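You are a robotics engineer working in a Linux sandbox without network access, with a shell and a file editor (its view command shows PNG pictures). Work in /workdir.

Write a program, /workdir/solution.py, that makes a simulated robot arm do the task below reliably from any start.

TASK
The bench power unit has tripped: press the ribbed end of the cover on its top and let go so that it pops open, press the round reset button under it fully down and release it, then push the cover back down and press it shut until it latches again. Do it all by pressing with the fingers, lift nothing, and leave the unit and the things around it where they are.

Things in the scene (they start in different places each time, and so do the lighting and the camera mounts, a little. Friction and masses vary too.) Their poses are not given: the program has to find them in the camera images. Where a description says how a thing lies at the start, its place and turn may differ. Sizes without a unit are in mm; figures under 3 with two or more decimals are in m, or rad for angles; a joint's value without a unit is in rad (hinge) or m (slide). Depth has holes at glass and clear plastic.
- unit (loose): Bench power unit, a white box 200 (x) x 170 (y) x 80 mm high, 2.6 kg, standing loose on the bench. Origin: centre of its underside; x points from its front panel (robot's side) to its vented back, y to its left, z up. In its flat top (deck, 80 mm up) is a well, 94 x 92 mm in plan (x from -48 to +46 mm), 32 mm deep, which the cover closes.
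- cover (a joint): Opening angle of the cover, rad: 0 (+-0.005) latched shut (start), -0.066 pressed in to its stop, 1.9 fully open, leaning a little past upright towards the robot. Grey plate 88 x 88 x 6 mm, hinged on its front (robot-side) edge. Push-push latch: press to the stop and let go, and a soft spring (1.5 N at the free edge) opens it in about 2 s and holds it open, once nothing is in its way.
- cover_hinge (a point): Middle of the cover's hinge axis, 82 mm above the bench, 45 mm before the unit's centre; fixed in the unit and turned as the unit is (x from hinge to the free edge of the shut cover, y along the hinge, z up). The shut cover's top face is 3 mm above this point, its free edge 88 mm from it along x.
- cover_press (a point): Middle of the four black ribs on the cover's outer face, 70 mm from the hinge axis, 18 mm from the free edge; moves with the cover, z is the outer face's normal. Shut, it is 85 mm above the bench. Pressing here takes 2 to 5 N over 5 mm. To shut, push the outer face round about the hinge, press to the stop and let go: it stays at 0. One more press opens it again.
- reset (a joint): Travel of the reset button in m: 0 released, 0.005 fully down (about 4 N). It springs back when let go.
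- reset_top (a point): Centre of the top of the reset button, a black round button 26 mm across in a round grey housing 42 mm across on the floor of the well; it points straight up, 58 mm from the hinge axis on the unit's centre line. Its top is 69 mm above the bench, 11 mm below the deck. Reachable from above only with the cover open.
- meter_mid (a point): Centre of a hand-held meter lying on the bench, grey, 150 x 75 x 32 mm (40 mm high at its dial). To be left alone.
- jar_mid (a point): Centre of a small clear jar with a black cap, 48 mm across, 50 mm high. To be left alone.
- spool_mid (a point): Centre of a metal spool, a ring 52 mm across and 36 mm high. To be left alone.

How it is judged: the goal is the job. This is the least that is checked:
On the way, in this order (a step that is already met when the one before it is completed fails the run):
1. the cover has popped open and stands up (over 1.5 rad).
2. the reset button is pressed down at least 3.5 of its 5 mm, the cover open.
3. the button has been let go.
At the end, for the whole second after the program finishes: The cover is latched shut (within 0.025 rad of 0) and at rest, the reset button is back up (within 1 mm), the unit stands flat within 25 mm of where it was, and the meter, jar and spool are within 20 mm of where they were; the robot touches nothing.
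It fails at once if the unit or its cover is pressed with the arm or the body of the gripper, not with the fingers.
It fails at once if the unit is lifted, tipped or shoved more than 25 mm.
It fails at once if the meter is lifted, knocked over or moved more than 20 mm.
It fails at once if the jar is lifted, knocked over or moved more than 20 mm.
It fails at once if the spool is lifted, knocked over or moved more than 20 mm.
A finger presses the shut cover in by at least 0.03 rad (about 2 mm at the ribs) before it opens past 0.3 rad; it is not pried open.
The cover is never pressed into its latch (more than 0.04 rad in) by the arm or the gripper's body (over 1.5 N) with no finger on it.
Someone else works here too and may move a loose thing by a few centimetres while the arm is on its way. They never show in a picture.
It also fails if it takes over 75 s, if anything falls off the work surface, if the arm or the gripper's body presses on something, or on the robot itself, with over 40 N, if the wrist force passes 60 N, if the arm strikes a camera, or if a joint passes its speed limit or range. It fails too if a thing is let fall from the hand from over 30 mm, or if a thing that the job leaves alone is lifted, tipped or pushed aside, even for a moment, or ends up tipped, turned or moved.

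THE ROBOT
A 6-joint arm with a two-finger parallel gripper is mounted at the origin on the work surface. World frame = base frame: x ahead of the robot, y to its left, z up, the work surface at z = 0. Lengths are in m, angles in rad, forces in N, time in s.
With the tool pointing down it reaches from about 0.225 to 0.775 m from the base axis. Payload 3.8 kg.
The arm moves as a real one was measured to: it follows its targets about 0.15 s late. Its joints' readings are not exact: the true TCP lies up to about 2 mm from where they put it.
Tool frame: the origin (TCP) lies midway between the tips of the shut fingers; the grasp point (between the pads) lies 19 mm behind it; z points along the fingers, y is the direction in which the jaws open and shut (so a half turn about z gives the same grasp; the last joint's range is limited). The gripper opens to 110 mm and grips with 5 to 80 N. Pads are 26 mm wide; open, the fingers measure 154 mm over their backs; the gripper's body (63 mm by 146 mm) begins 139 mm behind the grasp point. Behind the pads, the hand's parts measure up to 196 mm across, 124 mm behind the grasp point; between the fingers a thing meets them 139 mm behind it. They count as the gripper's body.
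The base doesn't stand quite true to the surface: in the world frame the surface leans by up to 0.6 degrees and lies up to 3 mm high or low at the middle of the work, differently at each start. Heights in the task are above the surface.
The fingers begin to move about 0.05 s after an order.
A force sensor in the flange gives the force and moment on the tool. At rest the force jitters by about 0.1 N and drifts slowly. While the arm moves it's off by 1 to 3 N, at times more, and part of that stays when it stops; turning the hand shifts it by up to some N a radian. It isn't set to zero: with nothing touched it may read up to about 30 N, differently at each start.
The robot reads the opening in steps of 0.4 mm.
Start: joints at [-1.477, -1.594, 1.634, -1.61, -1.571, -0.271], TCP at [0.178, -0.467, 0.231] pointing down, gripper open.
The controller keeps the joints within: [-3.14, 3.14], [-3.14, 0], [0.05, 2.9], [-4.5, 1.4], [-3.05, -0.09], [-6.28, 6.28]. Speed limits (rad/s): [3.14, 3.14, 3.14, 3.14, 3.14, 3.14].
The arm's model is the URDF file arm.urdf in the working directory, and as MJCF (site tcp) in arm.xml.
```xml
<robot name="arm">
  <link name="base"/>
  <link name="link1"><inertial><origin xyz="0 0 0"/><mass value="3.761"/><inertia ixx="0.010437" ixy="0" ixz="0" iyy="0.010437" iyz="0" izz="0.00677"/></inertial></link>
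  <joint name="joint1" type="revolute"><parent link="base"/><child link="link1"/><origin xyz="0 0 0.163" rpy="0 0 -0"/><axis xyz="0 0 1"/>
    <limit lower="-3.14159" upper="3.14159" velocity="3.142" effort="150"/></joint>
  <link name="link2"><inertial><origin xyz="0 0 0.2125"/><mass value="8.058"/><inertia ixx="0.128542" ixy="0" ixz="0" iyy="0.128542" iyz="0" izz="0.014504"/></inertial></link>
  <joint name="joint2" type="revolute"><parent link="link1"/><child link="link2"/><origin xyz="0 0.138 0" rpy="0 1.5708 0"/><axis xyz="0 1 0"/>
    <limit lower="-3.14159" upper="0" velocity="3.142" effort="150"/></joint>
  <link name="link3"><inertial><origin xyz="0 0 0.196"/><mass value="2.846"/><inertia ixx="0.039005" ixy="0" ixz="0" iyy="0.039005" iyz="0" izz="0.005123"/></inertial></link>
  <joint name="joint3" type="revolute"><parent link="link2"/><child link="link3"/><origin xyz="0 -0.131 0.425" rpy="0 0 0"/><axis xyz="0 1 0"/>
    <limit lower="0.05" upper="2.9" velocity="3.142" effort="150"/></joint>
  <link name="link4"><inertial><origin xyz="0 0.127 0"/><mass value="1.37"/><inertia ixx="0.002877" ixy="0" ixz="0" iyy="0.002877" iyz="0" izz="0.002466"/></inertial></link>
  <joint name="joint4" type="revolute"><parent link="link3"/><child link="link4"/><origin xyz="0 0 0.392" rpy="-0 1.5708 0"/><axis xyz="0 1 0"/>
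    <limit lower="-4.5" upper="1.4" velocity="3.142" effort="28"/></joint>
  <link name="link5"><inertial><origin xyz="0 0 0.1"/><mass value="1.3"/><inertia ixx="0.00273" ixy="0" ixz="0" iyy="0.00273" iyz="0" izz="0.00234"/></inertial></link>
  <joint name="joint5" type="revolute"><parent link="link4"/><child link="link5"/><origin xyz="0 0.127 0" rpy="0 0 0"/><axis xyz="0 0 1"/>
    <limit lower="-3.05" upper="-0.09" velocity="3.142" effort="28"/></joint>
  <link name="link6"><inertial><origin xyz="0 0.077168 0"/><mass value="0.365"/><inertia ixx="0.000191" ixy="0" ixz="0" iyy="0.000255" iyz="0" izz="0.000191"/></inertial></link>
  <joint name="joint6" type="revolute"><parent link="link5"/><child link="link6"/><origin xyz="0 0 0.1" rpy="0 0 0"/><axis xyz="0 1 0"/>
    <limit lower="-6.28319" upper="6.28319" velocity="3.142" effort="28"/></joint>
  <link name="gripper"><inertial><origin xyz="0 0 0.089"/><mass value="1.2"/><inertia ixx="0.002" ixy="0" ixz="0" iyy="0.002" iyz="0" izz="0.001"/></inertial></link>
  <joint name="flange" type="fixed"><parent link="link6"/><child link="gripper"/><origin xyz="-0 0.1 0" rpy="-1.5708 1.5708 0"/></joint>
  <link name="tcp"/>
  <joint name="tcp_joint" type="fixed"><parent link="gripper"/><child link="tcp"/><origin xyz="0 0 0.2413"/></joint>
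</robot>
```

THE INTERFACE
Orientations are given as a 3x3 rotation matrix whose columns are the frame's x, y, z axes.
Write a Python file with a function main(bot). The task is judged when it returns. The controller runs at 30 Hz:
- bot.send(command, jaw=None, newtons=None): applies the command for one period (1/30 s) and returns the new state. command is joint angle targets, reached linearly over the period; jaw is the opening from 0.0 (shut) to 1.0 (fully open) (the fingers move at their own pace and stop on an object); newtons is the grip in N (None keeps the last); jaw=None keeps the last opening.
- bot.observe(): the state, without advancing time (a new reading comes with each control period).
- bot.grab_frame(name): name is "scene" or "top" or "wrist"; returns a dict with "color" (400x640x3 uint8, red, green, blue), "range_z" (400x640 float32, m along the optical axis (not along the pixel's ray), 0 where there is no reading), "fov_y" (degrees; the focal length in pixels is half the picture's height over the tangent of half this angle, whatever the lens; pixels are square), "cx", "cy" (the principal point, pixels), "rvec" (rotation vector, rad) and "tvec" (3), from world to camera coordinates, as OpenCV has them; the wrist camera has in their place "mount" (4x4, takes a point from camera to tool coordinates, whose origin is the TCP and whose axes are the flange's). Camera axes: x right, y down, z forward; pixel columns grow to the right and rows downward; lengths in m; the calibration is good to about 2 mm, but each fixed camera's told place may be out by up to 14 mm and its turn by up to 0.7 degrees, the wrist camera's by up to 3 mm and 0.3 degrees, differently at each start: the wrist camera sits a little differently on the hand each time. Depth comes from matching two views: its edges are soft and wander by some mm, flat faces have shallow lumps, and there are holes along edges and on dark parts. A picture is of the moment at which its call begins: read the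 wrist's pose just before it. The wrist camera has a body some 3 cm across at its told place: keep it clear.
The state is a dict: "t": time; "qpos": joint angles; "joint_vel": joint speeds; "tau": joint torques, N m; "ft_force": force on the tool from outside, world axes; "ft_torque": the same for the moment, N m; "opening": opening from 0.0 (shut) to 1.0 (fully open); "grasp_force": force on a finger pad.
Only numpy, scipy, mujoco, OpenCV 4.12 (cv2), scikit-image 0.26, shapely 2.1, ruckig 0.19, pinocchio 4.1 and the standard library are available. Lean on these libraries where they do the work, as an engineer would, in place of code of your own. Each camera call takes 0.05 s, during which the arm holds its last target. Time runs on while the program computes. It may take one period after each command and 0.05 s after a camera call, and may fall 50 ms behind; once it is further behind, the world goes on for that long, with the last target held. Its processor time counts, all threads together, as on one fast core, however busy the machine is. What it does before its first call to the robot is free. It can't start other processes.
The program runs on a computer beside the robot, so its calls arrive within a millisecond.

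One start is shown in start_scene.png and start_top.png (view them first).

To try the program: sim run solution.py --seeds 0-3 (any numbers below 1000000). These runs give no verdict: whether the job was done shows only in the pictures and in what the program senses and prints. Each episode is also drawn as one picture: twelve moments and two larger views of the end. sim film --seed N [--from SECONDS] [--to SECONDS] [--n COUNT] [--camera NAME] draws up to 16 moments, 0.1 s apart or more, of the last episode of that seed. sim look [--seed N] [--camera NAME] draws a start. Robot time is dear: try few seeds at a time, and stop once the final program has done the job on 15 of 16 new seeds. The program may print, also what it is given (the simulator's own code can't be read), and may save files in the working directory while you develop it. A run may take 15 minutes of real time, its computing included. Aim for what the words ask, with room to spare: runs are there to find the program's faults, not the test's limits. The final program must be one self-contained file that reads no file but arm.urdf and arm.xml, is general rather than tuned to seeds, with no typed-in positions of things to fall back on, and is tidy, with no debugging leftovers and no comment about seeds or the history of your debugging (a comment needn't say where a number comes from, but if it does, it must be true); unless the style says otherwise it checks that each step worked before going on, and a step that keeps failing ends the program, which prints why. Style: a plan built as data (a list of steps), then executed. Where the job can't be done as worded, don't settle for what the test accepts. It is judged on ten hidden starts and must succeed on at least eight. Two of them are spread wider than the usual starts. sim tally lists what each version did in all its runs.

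```bash
cd /workdir; ls -la; cat arm.xml; sim --help; nproc
```

View /workdir/start_scene.png

View /workdir/start_top.png

```text
total 728
drwxr-xr-x  3 agent agent   4096 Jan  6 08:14 .
drwxr-xr-x 23 root  root    4096 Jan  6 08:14 ..
-rw-r--r--  1 agent agent   2853 Jan  1  1970 arm.urdf
-rw-r--r--  1 agent agent   1907 Jan  1  1970 arm.xml
drwxr-xr-x  2 agent agent   4096 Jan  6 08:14 pics
-rw-r--r--  1 agent agent 365494 Jan  1  1970 start_scene.png
-rw-r--r--  1 agent agent 354366 Jan  1  1970 start_top.png
<mujoco model="arm">
  <compiler angle="radian" eulerseq="XYZ"/>
  <worldbody>
    <body name="link1" pos="0 0 0.163" euler="0 0 -0">
      <joint name="joint1" axis="0 0 1" range="-3.14159 3.14159" armature="2.93"/>
      <inertial pos="0 0 0" mass="3.761" fullinertia="0.010437 0.010437 0.00677 0 0 0"/>
      <body name="link2" pos="0 0.138 0" euler="0 1.5708 0">
        <joint name="joint2" axis="0 1 0" range="-3.14159 0" armature="2.94"/>
        <inertial pos="0 0 0.2125" mass="8.058" fullinertia="0.128542 0.128542 0.014504 0 0 0"/>
        <body name="link3" pos="0 -0.131 0.425" euler="0 0 0">
          <joint name="joint3" axis="0 1 0" range="0.05 2.9" armature="2.6"/>
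          <inertial pos="0 0 0.196" mass="2.846" fullinertia="0.039005 0.039005 0.005123 0 0 0"/>
          <body name="link4" pos="0 0 0.392" euler="-0 1.5708 0">
            <joint name="joint4" axis="0 1 0" range="-4.5 1.4" armature="0.307"/>
            <inertial pos="0 0.127 0" mass="1.37" fullinertia="0.002877 0.002877 0.002466 0 0 0"/>
            <body name="link5" pos="0 0.127 0" euler="0 0 0">
              <joint name="joint5" axis="0 0 1" range="-3.05 -0.09" armature="0.302"/>
              <inertial pos="0 0 0.1" mass="1.3" fullinertia="0.00273 0.00273 0.00234 0 0 0"/>
              <body name="link6" pos="0 0 0.1" euler="0 0 0">
                <joint name="joint6" axis="0 1 0" range="-6.28319 6.28319" armature="0.292"/>
                <inertial pos="0 0.077168 0" mass="0.365" fullinertia="0.000191 0.000255 0.000191 0 0 0"/>
                <body name="gripper" pos="-0 0.1 0" euler="-1.5708 1.5708 0">
                  <inertial pos="0 0 0.089" mass="1.2" diaginertia="0.002 0.002 0.001"/>
                  <site name="tcp" pos="0 0 0.2413"/>
                </body>
              </body>
            </body>
          </body>
        </body>
      </body>
    </body>
  </worldbody>
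</mujoco>usage: sim [-h] {run,look,film,tally} ...

positional arguments:
  {run,look,film,tally}

options:
  -h, --help            show this help message and exit
4
```

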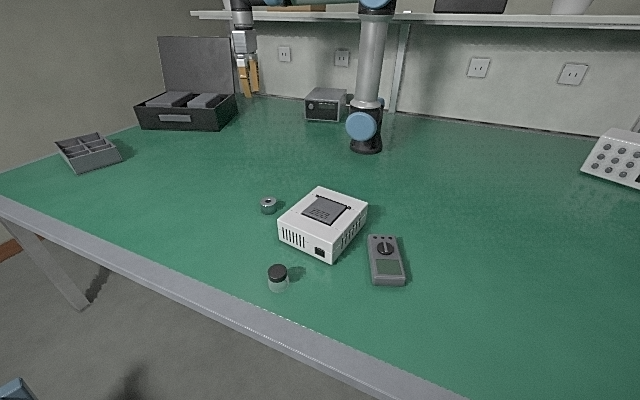

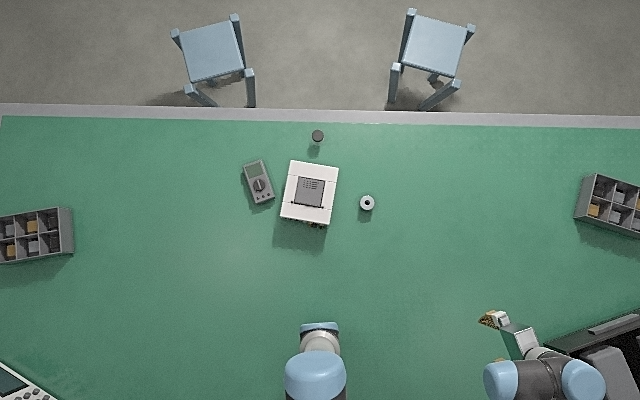

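```bash
cd /workdir; for c in run look film tally; do sim $c --help; done; ls pics; for s in 1 2 3 4 5 6; do sim look --seed $s --camera top; done; sim look --seed 1 --camera wrist; ls pics
```

```text
usage: sim run [-h] [--seeds SEEDS] [--film] program

positional arguments:
  program

options:
  -h, --help     show this help message and exit
  --seeds SEEDS
  --film
usage: sim look [-h] [--seed SEED] [--camera CAMERA]

options:
  -h, --help       show this help message and exit
  --seed SEED
  --camera CAMERA
usage: sim film [-h] [--seed SEED] [--from START] [--to STOP] [--n N]
                [--camera CAMERA]

options:
  -h, --help       show this help message and exit
  --seed SEED
  --from START
  --to STOP
  --n N
  --camera CAMERA
usage: sim tally [-h] [program]

positional arguments:
  program

options:
  -h, --help  show this help message and exit
picture: /workdir/pics/look_1.png
picture: /workdir/pics/look_2.png
picture: /workdir/pics/look_3.png
picture: /workdir/pics/look_4.png
picture: /workdir/pics/look_5.png
picture: /workdir/pics/look_6.png
picture: /workdir/pics/look_7.png
look_1.png
look_2.png
look_3.png
look_4.png
look_5.png
look_6.png
look_7.png
```

```bash
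cd /workdir; python3 -c "
import cv2,numpy as np
I=[cv2.imread(f'pics/look_{i}.png') for i in range(1,8)]
print([i.shape for i in I])
I=[cv2.resize(i,(640,400)) for i in I]+[np.zeros((400,640,3),np.uint8)]
cv2.imwrite('m.png',np.vstack([np.hstack(I[i:i+2]) for i in range(0,8,2)]))"
```

View /workdir/m.png

```text
[(400, 640, 3), (400, 640, 3), (400, 640, 3), (400, 640, 3), (400, 640, 3), (400, 640, 3), (400, 640, 3)]
```

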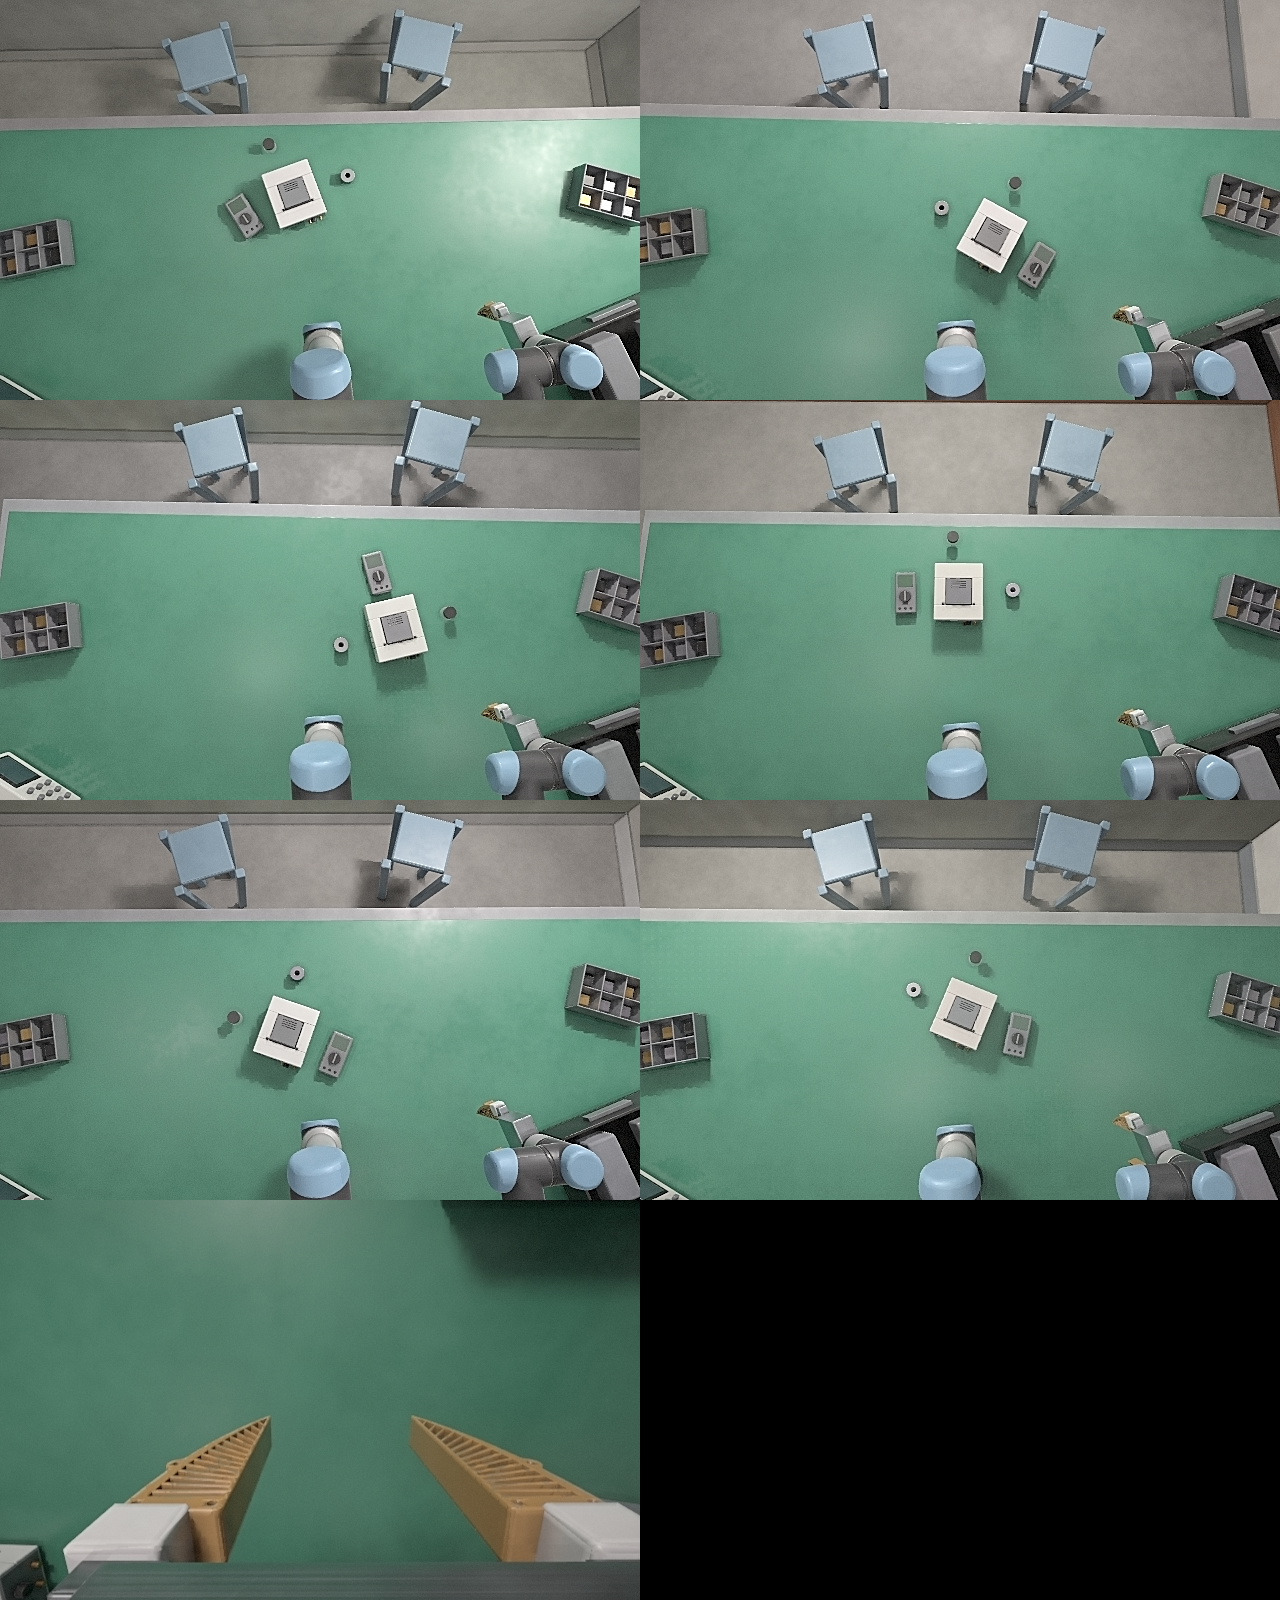

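```bash
cd /workdir; mkdir -p dev; cat > dev/probe.py <<'E'
import numpy as np, mujoco, pickle
from scipy.spatial.transform import Rotation as Ro
m=mujoco.MjModel.from_xml_path('arm.xml'); d=mujoco.MjData(m)
def fk(q):
    d.qpos[:]=q; mujoco.mj_kinematics(m,d); mujoco.mj_comPos(m,d)
    return d.site_xpos[0].copy(), d.site_xmat[0].reshape(3,3).copy()
def ik(p,R,q):
    q=np.array(q,float)
    for i in range(100):
        p0,R0=fk(q); e=np.r_[p-p0,Ro.from_matrix(R@R0.T).as_rotvec()]
        J=np.zeros((6,6)); mujoco.mj_jacSite(m,d,J[:3],J[3:],0)
        dq=np.linalg.solve(J,e); q+=dq*min(1,.3/max(1e-9,abs(dq).max()))
    return q
def main(bot):
    out=[]
    def snap(n):
        s=bot.observe(); f=bot.grab_frame(n); out.append((n,s,f))
    s=bot.observe(); print(s, fk(s['qpos']))
    for n in('top','top','scene','wrist'): snap(n)
    print({k:v for k,v in out[-1][2].items() if k not in('color','range_z')})
    q=np.array(s['qpos'])
    def go(p,yaw,T,jaw):
        nonlocal q
        R=Ro.from_euler('z',yaw).as_matrix()@np.diag([1,-1,-1])
        q1=ik(np.array(p),R,q); print(q1)
        for u in np.linspace(0,1,int(T*30)):
            bot.send(q+(q1-q)*(10*u**3-15*u**4+6*u**5),jaw,40)
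        q=q1
        for i in range(15): bot.send(q)
    R=fk(q)[1]; y0=np.arctan2(R[1,0],R[0,0]); print(y0)
    yaw=0 if abs(y0+1.3)<1.57 else np.pi
    go([.45,0,.25],yaw,3,0); snap('wrist'); snap('wrist'); snap('top'); snap('scene')
    go([.5,0,.16],yaw,1.5,0); snap('wrist'); snap('scene')
    go([.5,0,.16],yaw+1.57,2.5,0); snap('wrist'); snap('scene')
    pickle.dump(out,open('dev/probe.pkl','wb'))
E
sim run dev/probe.py --seeds 0
```

```text
seed 0: ran (10.4 s)
  peaks (forces smoothed over 0.04 s; joint_speed as a share of its limit): {'wrist_N': 0.62, 'joint_speed': 0.37}
  printed:
    {'t': 0.0, 'qpos': array([-1.47732 , -1.594308,  1.633824, -1.610292, -1.5708  , -0.271332]), 'joint_vel': array([ 2.09173927e-03, -1.07760066e-03, -3.65271021e-03, -2.04671128e-03,
           -3.41747811e-03, -9.68813928e-05]), 'tau': array([-6.77812819e-02, -2.31874339e+01, -2.45730041e+01, -2.85714010e+00,
           -4.28606624e-03,  1.37769925e-02]), 'ft_force': array([  3.76529725,   7.07590758, -11.84187489]), 'ft_torque': array([ 0.24939433, -0.24258098, -0.06515509]), 'grasp_force': 0.0, 'opening': 0.9988778280542987} (array([ 0.17837606, -0.46708376,  0.23109213]), array([[-3.56766810e-01,  9.34193472e-01, -2.80870870e-06],
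           [ 9.34193472e-01,  3.56766810e-01,  2.85200111e-05],
           [ 2.76452622e-05,  7.55111604e-06, -1.00000000e+00]]))
    {'fov_y': 68.54652343637215, 'cx': 316.75624591456113, 'cy': 199.04194063694825, 'mount': array([[ 4.55123548e-04,  9.71669152e-01,  2.36344775e-01,
            -7.88205703e-02],
           [-9.99999689e-01,  2.89920105e-04,  7.33745789e-04,
             2.06342477e-02],
           [ 6.44437046e-04, -2.36345035e-01,  9.71668981e-01,
            -2.21530861e-01],
           [ 0.00000000e+00,  0.00000000e+00,  0.00000000e+00,
             1.00000000e+00]])}
    1.9356009804891172
    [-0.30236317 -1.71800071  1.69785271 -1.55065676 -1.57079983 -0.30236684]
    [-0.27131576 -1.57217066  1.79518377 -1.79381777 -1.57079987 -0.27131943]
    [-0.27131669 -1.57217142  1.7951852  -1.793821   -1.57079535 -1.84132037]
seed 0 drawn, picture: /workdir/pics/film_1_0.png
1 run
```

```bash
cd /workdir; python3 -c "
import cv2,numpy as np,pickle
o=pickle.load(open('dev/probe.pkl','rb'))
rows=[]
for i in (0,4,8,10):
    n,s,f=o[i]; z=f['range_z']; lo,hi=np.percentile(z[z>0],[2,98])
    if n=='top': lo,hi=np.median(z)-.15,np.median(z)+.05
    c=cv2.applyColorMap(np.uint8(np.clip((z-lo)/(hi-lo),0,1)*255),cv2.COLORMAP_TURBO); c[z==0]=0
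    rows.append(np.hstack([f['color'][...,::-1],c])); print(n,lo,hi,s['opening'],s['ft_force'],{k:v for k,v in f.items() if k not in('color','range_z','mount')})
print({k:v for k,v in o[2][2].items() if k not in('color','range_z','mount')})
cv2.imwrite('m.png',np.vstack(rows))"
```

View /workdir/m.png

View /workdir/pics/film_1_0.png

```text
top 1.1998721 1.3998721 0.9988778280542987 [  3.76529725   7.07590758 -11.84187489] {'fov_y': 55.71268465433355, 'cx': 316.46210385836747, 'cy': 204.51144698265045, 'rvec': array([ 2.13031815, -2.15895088,  0.15116305]), 'tvec': array([0.02497924, 0.58900765, 1.27435108])}
wrist 0.06353381782770157 0.5509216785430908 0.0034208144796380093 [ -2.69711395   4.11849695 -11.91756965] {'fov_y': 68.54652343637215, 'cx': 316.75624591456113, 'cy': 199.04194063694825}
wrist 0.06353630870580673 0.44478440284729004 0.0034208144796380093 [ -2.6778985    4.3344784  -11.69771057] {'fov_y': 68.54652343637215, 'cx': 316.75624591456113, 'cy': 199.04194063694825}
wrist 0.06352797597646713 0.44620962262153624 0.0034208144796380093 [ -0.73981428  -3.74720899 -11.76135398] {'fov_y': 68.54652343637215, 'cx': 316.75624591456113, 'cy': 199.04194063694825}
{'fov_y': 72.10996588307056, 'cx': 320.6020389361969, 'cy': 201.42422681242687, 'rvec': array([ 1.32443331,  2.00768431, -1.02023622]), 'tvec': array([ 0.18684958, -0.24155704,  1.28198043])}
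```

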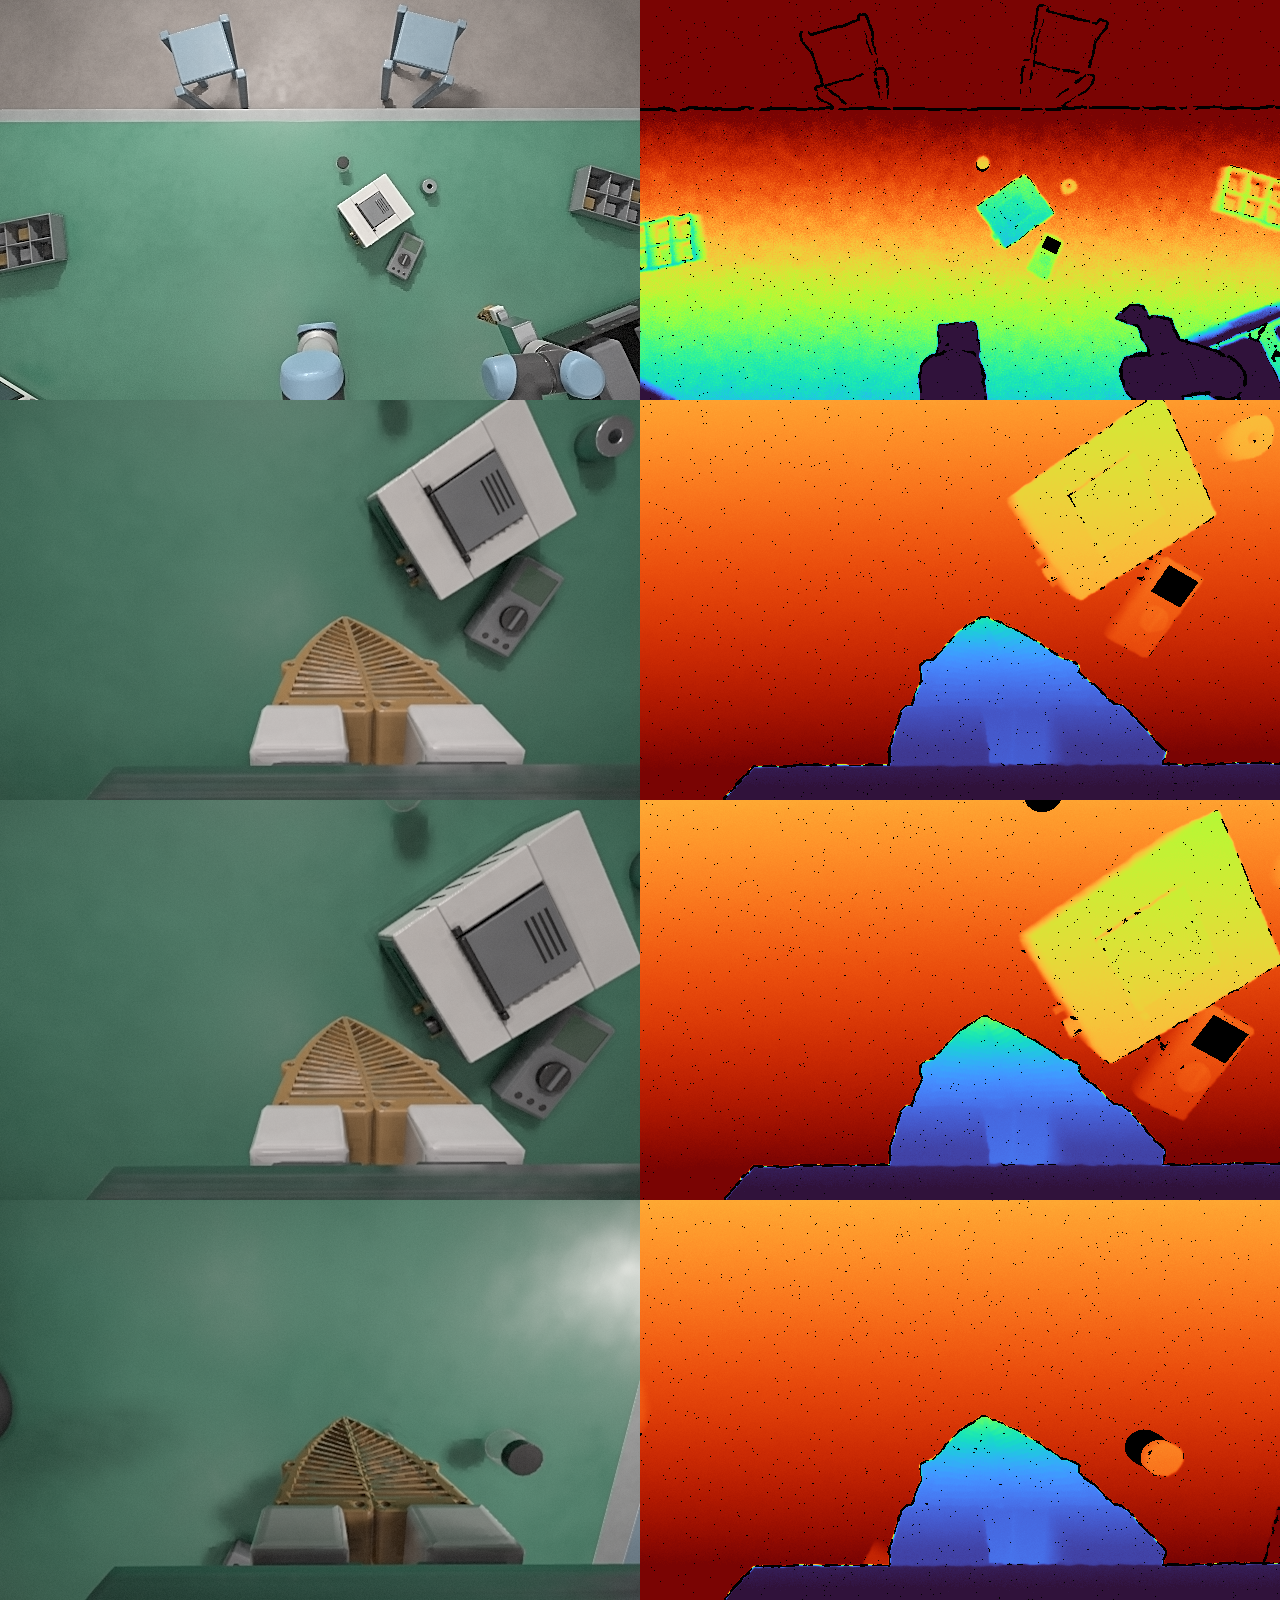

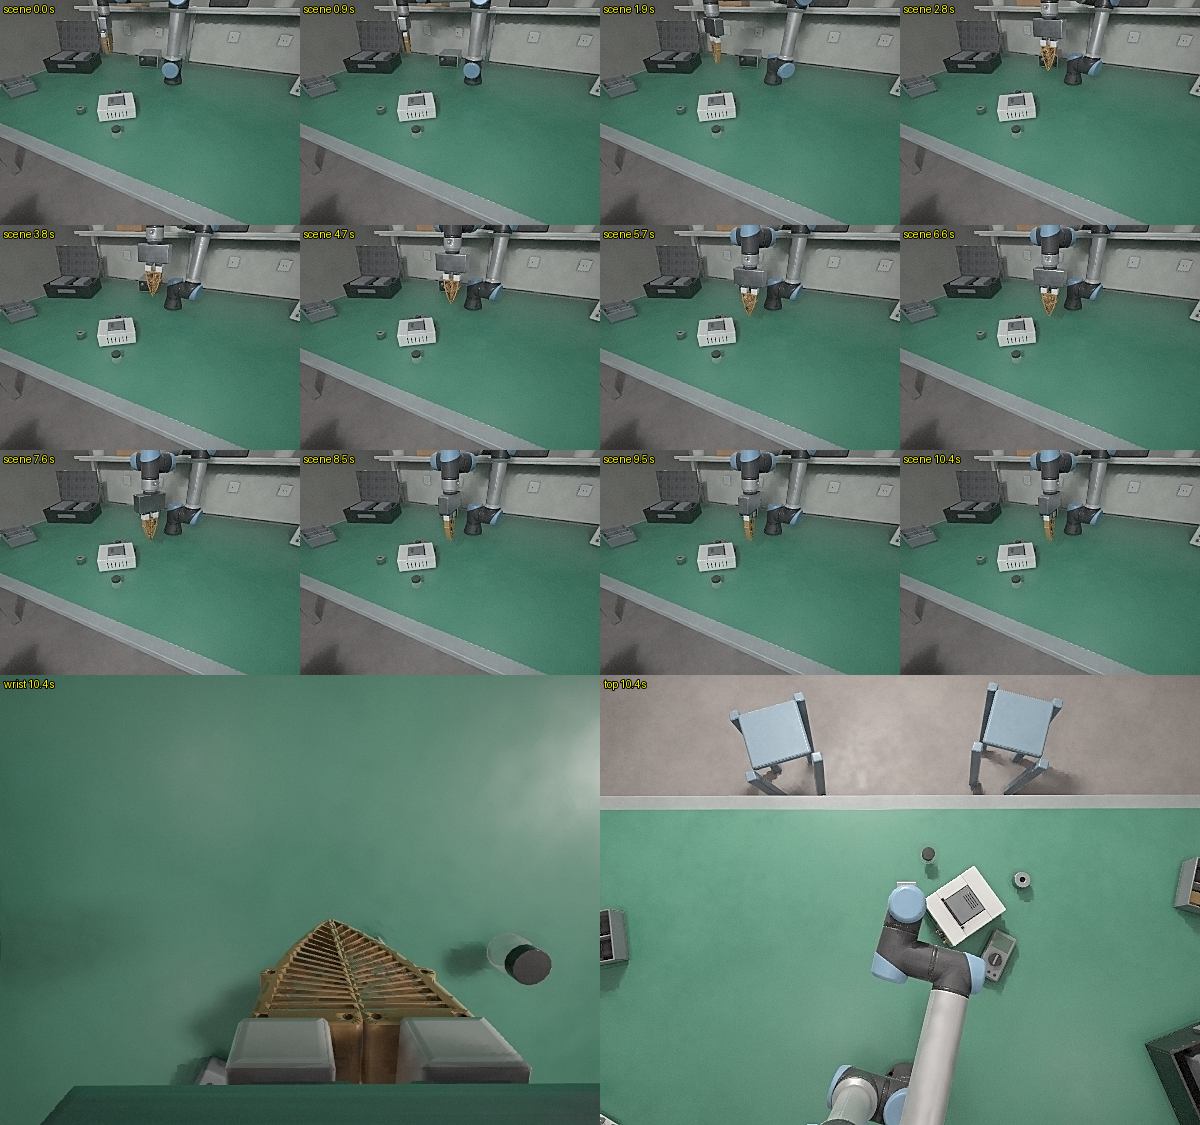

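```bash
cd /workdir; cat > dev/an.py <<'E'
import cv2,numpy as np,pickle,sys
sys.path.insert(0,'dev')
from probe import fk
o=pickle.load(open('dev/probe.pkl','rb'))
def cam(f):
    F=200/np.tan(np.radians(f['fov_y'])/2); v,u=np.mgrid[:400,:640]; z=f['range_z']
    return np.dstack([(u-f['cx'])/F*z,(v-f['cy'])/F*z,z]),F
n,s,f=o[4]; P,F=cam(f); M=f['mount']; T=P@M[:3,:3].T+M[:3,3]
ok=(f['range_z']>0)&(f['range_z']<.26)
for z in np.arange(0.005,-.17,-.005):
    k=ok&(abs(T[...,2]-z)<.0025)
    if k.sum()>3: print(f'{z*1e3:5.0f}',k.sum(),np.round(np.percentile(T[k][:,0],[2,50,98])*1e3,1),np.round(np.percentile(T[k][:,1],[1,99])*1e3,1))
for i in (4,5,8):
  n,s,f=o[i]; P,F=cam(f);T=P@M[:3,:3].T+M[:3,3]
  p,R=fk(s['qpos']); W=T@R.T+p
  c=f['color'].astype(int); white=(c.min(2)>130)&(W[...,2]<.1)&(W[...,2]>.06)&(f['range_z']>0)
  green=(c[...,1]>c[...,0]+20)&(abs(W[...,2])<.015)&(f['range_z']>0)
  for k in (white,green):
    A=np.c_[W[k][:,:2]-[.54,-.15],np.ones(k.sum())]; x=np.linalg.lstsq(A,W[k][:,2],rcond=None)[0]; print(x,np.std(A@x-W[k][:,2]))
  print(cv2.minAreaRect(np.float32(W[white][:,:2]*1e3)))
cv2.imwrite('m.png',cv2.resize(o[8][2]['color'][0:300,340:,::-1],None,fx=3,fy=3,interpolation=cv2.INTER_CUBIC))
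E
python3 dev/an.py
```

View /workdir/m.png

```text
    0 12 [-10.1  -6.7   0.6] [-21.   17.2]
   -5 18 [-11.3 -10.1  98.2] [-11.4 168.7]
  -10 46 [-11.7  -9.9  11.8] [-28.2  41.6]
  -15 57 [-11.7 -10.3 111.8] [-93.8 153.6]
  -20 95 [-11.7 -10.4  12.7] [-26.7  32.3]
  -25 97 [-12.  -10.3  12.8] [-30.8  99.2]
  -30 110 [-11.7 -10.7  -4.5] [-33.4  21.8]
  -35 163 [-11.8 -10.6   0.9] [-56.2  20.2]
  -40 186 [-12.  -10.8   2.3] [-36.7  45.5]
  -45 211 [-12.2 -10.6   0.8] [-45.7  25.5]
  -50 219 [-12.1 -10.7   7.3] [-55.   43.4]
  -55 287 [-12.2 -11.   -4.4] [-37.7  30.7]
  -60 320 [-12.  -11.   -0.4] [-51.   38.5]
  -65 370 [-11.9 -11.1  -6.2] [-37.3  31.9]
  -70 429 [-12.  -11.   -5.7] [-37.7  40.6]
  -75 464 [-12.  -11.2  -5. ] [-44.9  36.3]
  -80 567 [-12.2 -11.2  -9.7] [-38.1  38.5]
  -85 692 [-12.1 -11.2  -8.3] [-39.9  38.9]
  -90 741 [-12.1 -11.2  -1.2] [-48.8  38.7]
  -95 810 [-12.2 -11.3  -9.4] [-37.6  37.4]
 -100 949 [-12.3 -11.3  -9.7] [-37.9  37.3]
 -105 1105 [-12.2 -11.3  -9.7] [-40.4  36.6]
 -110 1215 [-12.3 -11.4  -9.6] [-43.7  36.9]
 -115 1058 [-12.4 -11.5  -9.5] [-42.4  37.6]
 -120 1138 [-12.8 -11.7   6.6] [-44.3  42.7]
 -125 4325 [-13.9  -6.   10.3] [-39.9  38.3]
 -130 1767 [-14.2 -13.3   5.9] [-41.4  41.4]
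 -135 1906 [-14.3 -13.3   1.1] [-41.4  41.6]
 -140 2115 [-14.4 -13.4  -4.6] [-41.5  41. ]
 -145 4128 [-14.1 -12.   -8.5] [-41.4  40.2]
 -150 382 [-13.8 -11.5  -9.9] [-61.9  76.2]
 -155 247 [-18.7 -16.7 -13.3] [-63.5  80. ]
 -160 519 [-23.2 -21.8 -18.3] [-56.7  77.2]
 -165 8331 [-24.5 -23.5 -22.5] [-52.8  68. ]
[-0.00048547  0.01030701  0.08370585] 0.002117990081463385
[0.00058121 0.00842228 0.00506534] 0.0009747927370257075
((555.8440551757812, -185.43458557128906), (178.15432739257812, 224.3401336669922), 34.403560638427734)
[-0.00096528  0.00988435  0.08369464] 0.0021545609293150323
[0.00059996 0.00842035 0.00507047] 0.0009768630254084667
((555.8245849609375, -185.23565673828125), (178.2753143310547, 223.91683959960938), 34.752010345458984)
[-0.00697127  0.00532231  0.0832091 ] 0.0027023094999452098
[0.0006707  0.00835761 0.00477076] 0.0008820055686175038
((557.6166381835938, -193.4639129638672), (183.44131469726562, 215.46620178222656), 34.484798431396484)
```

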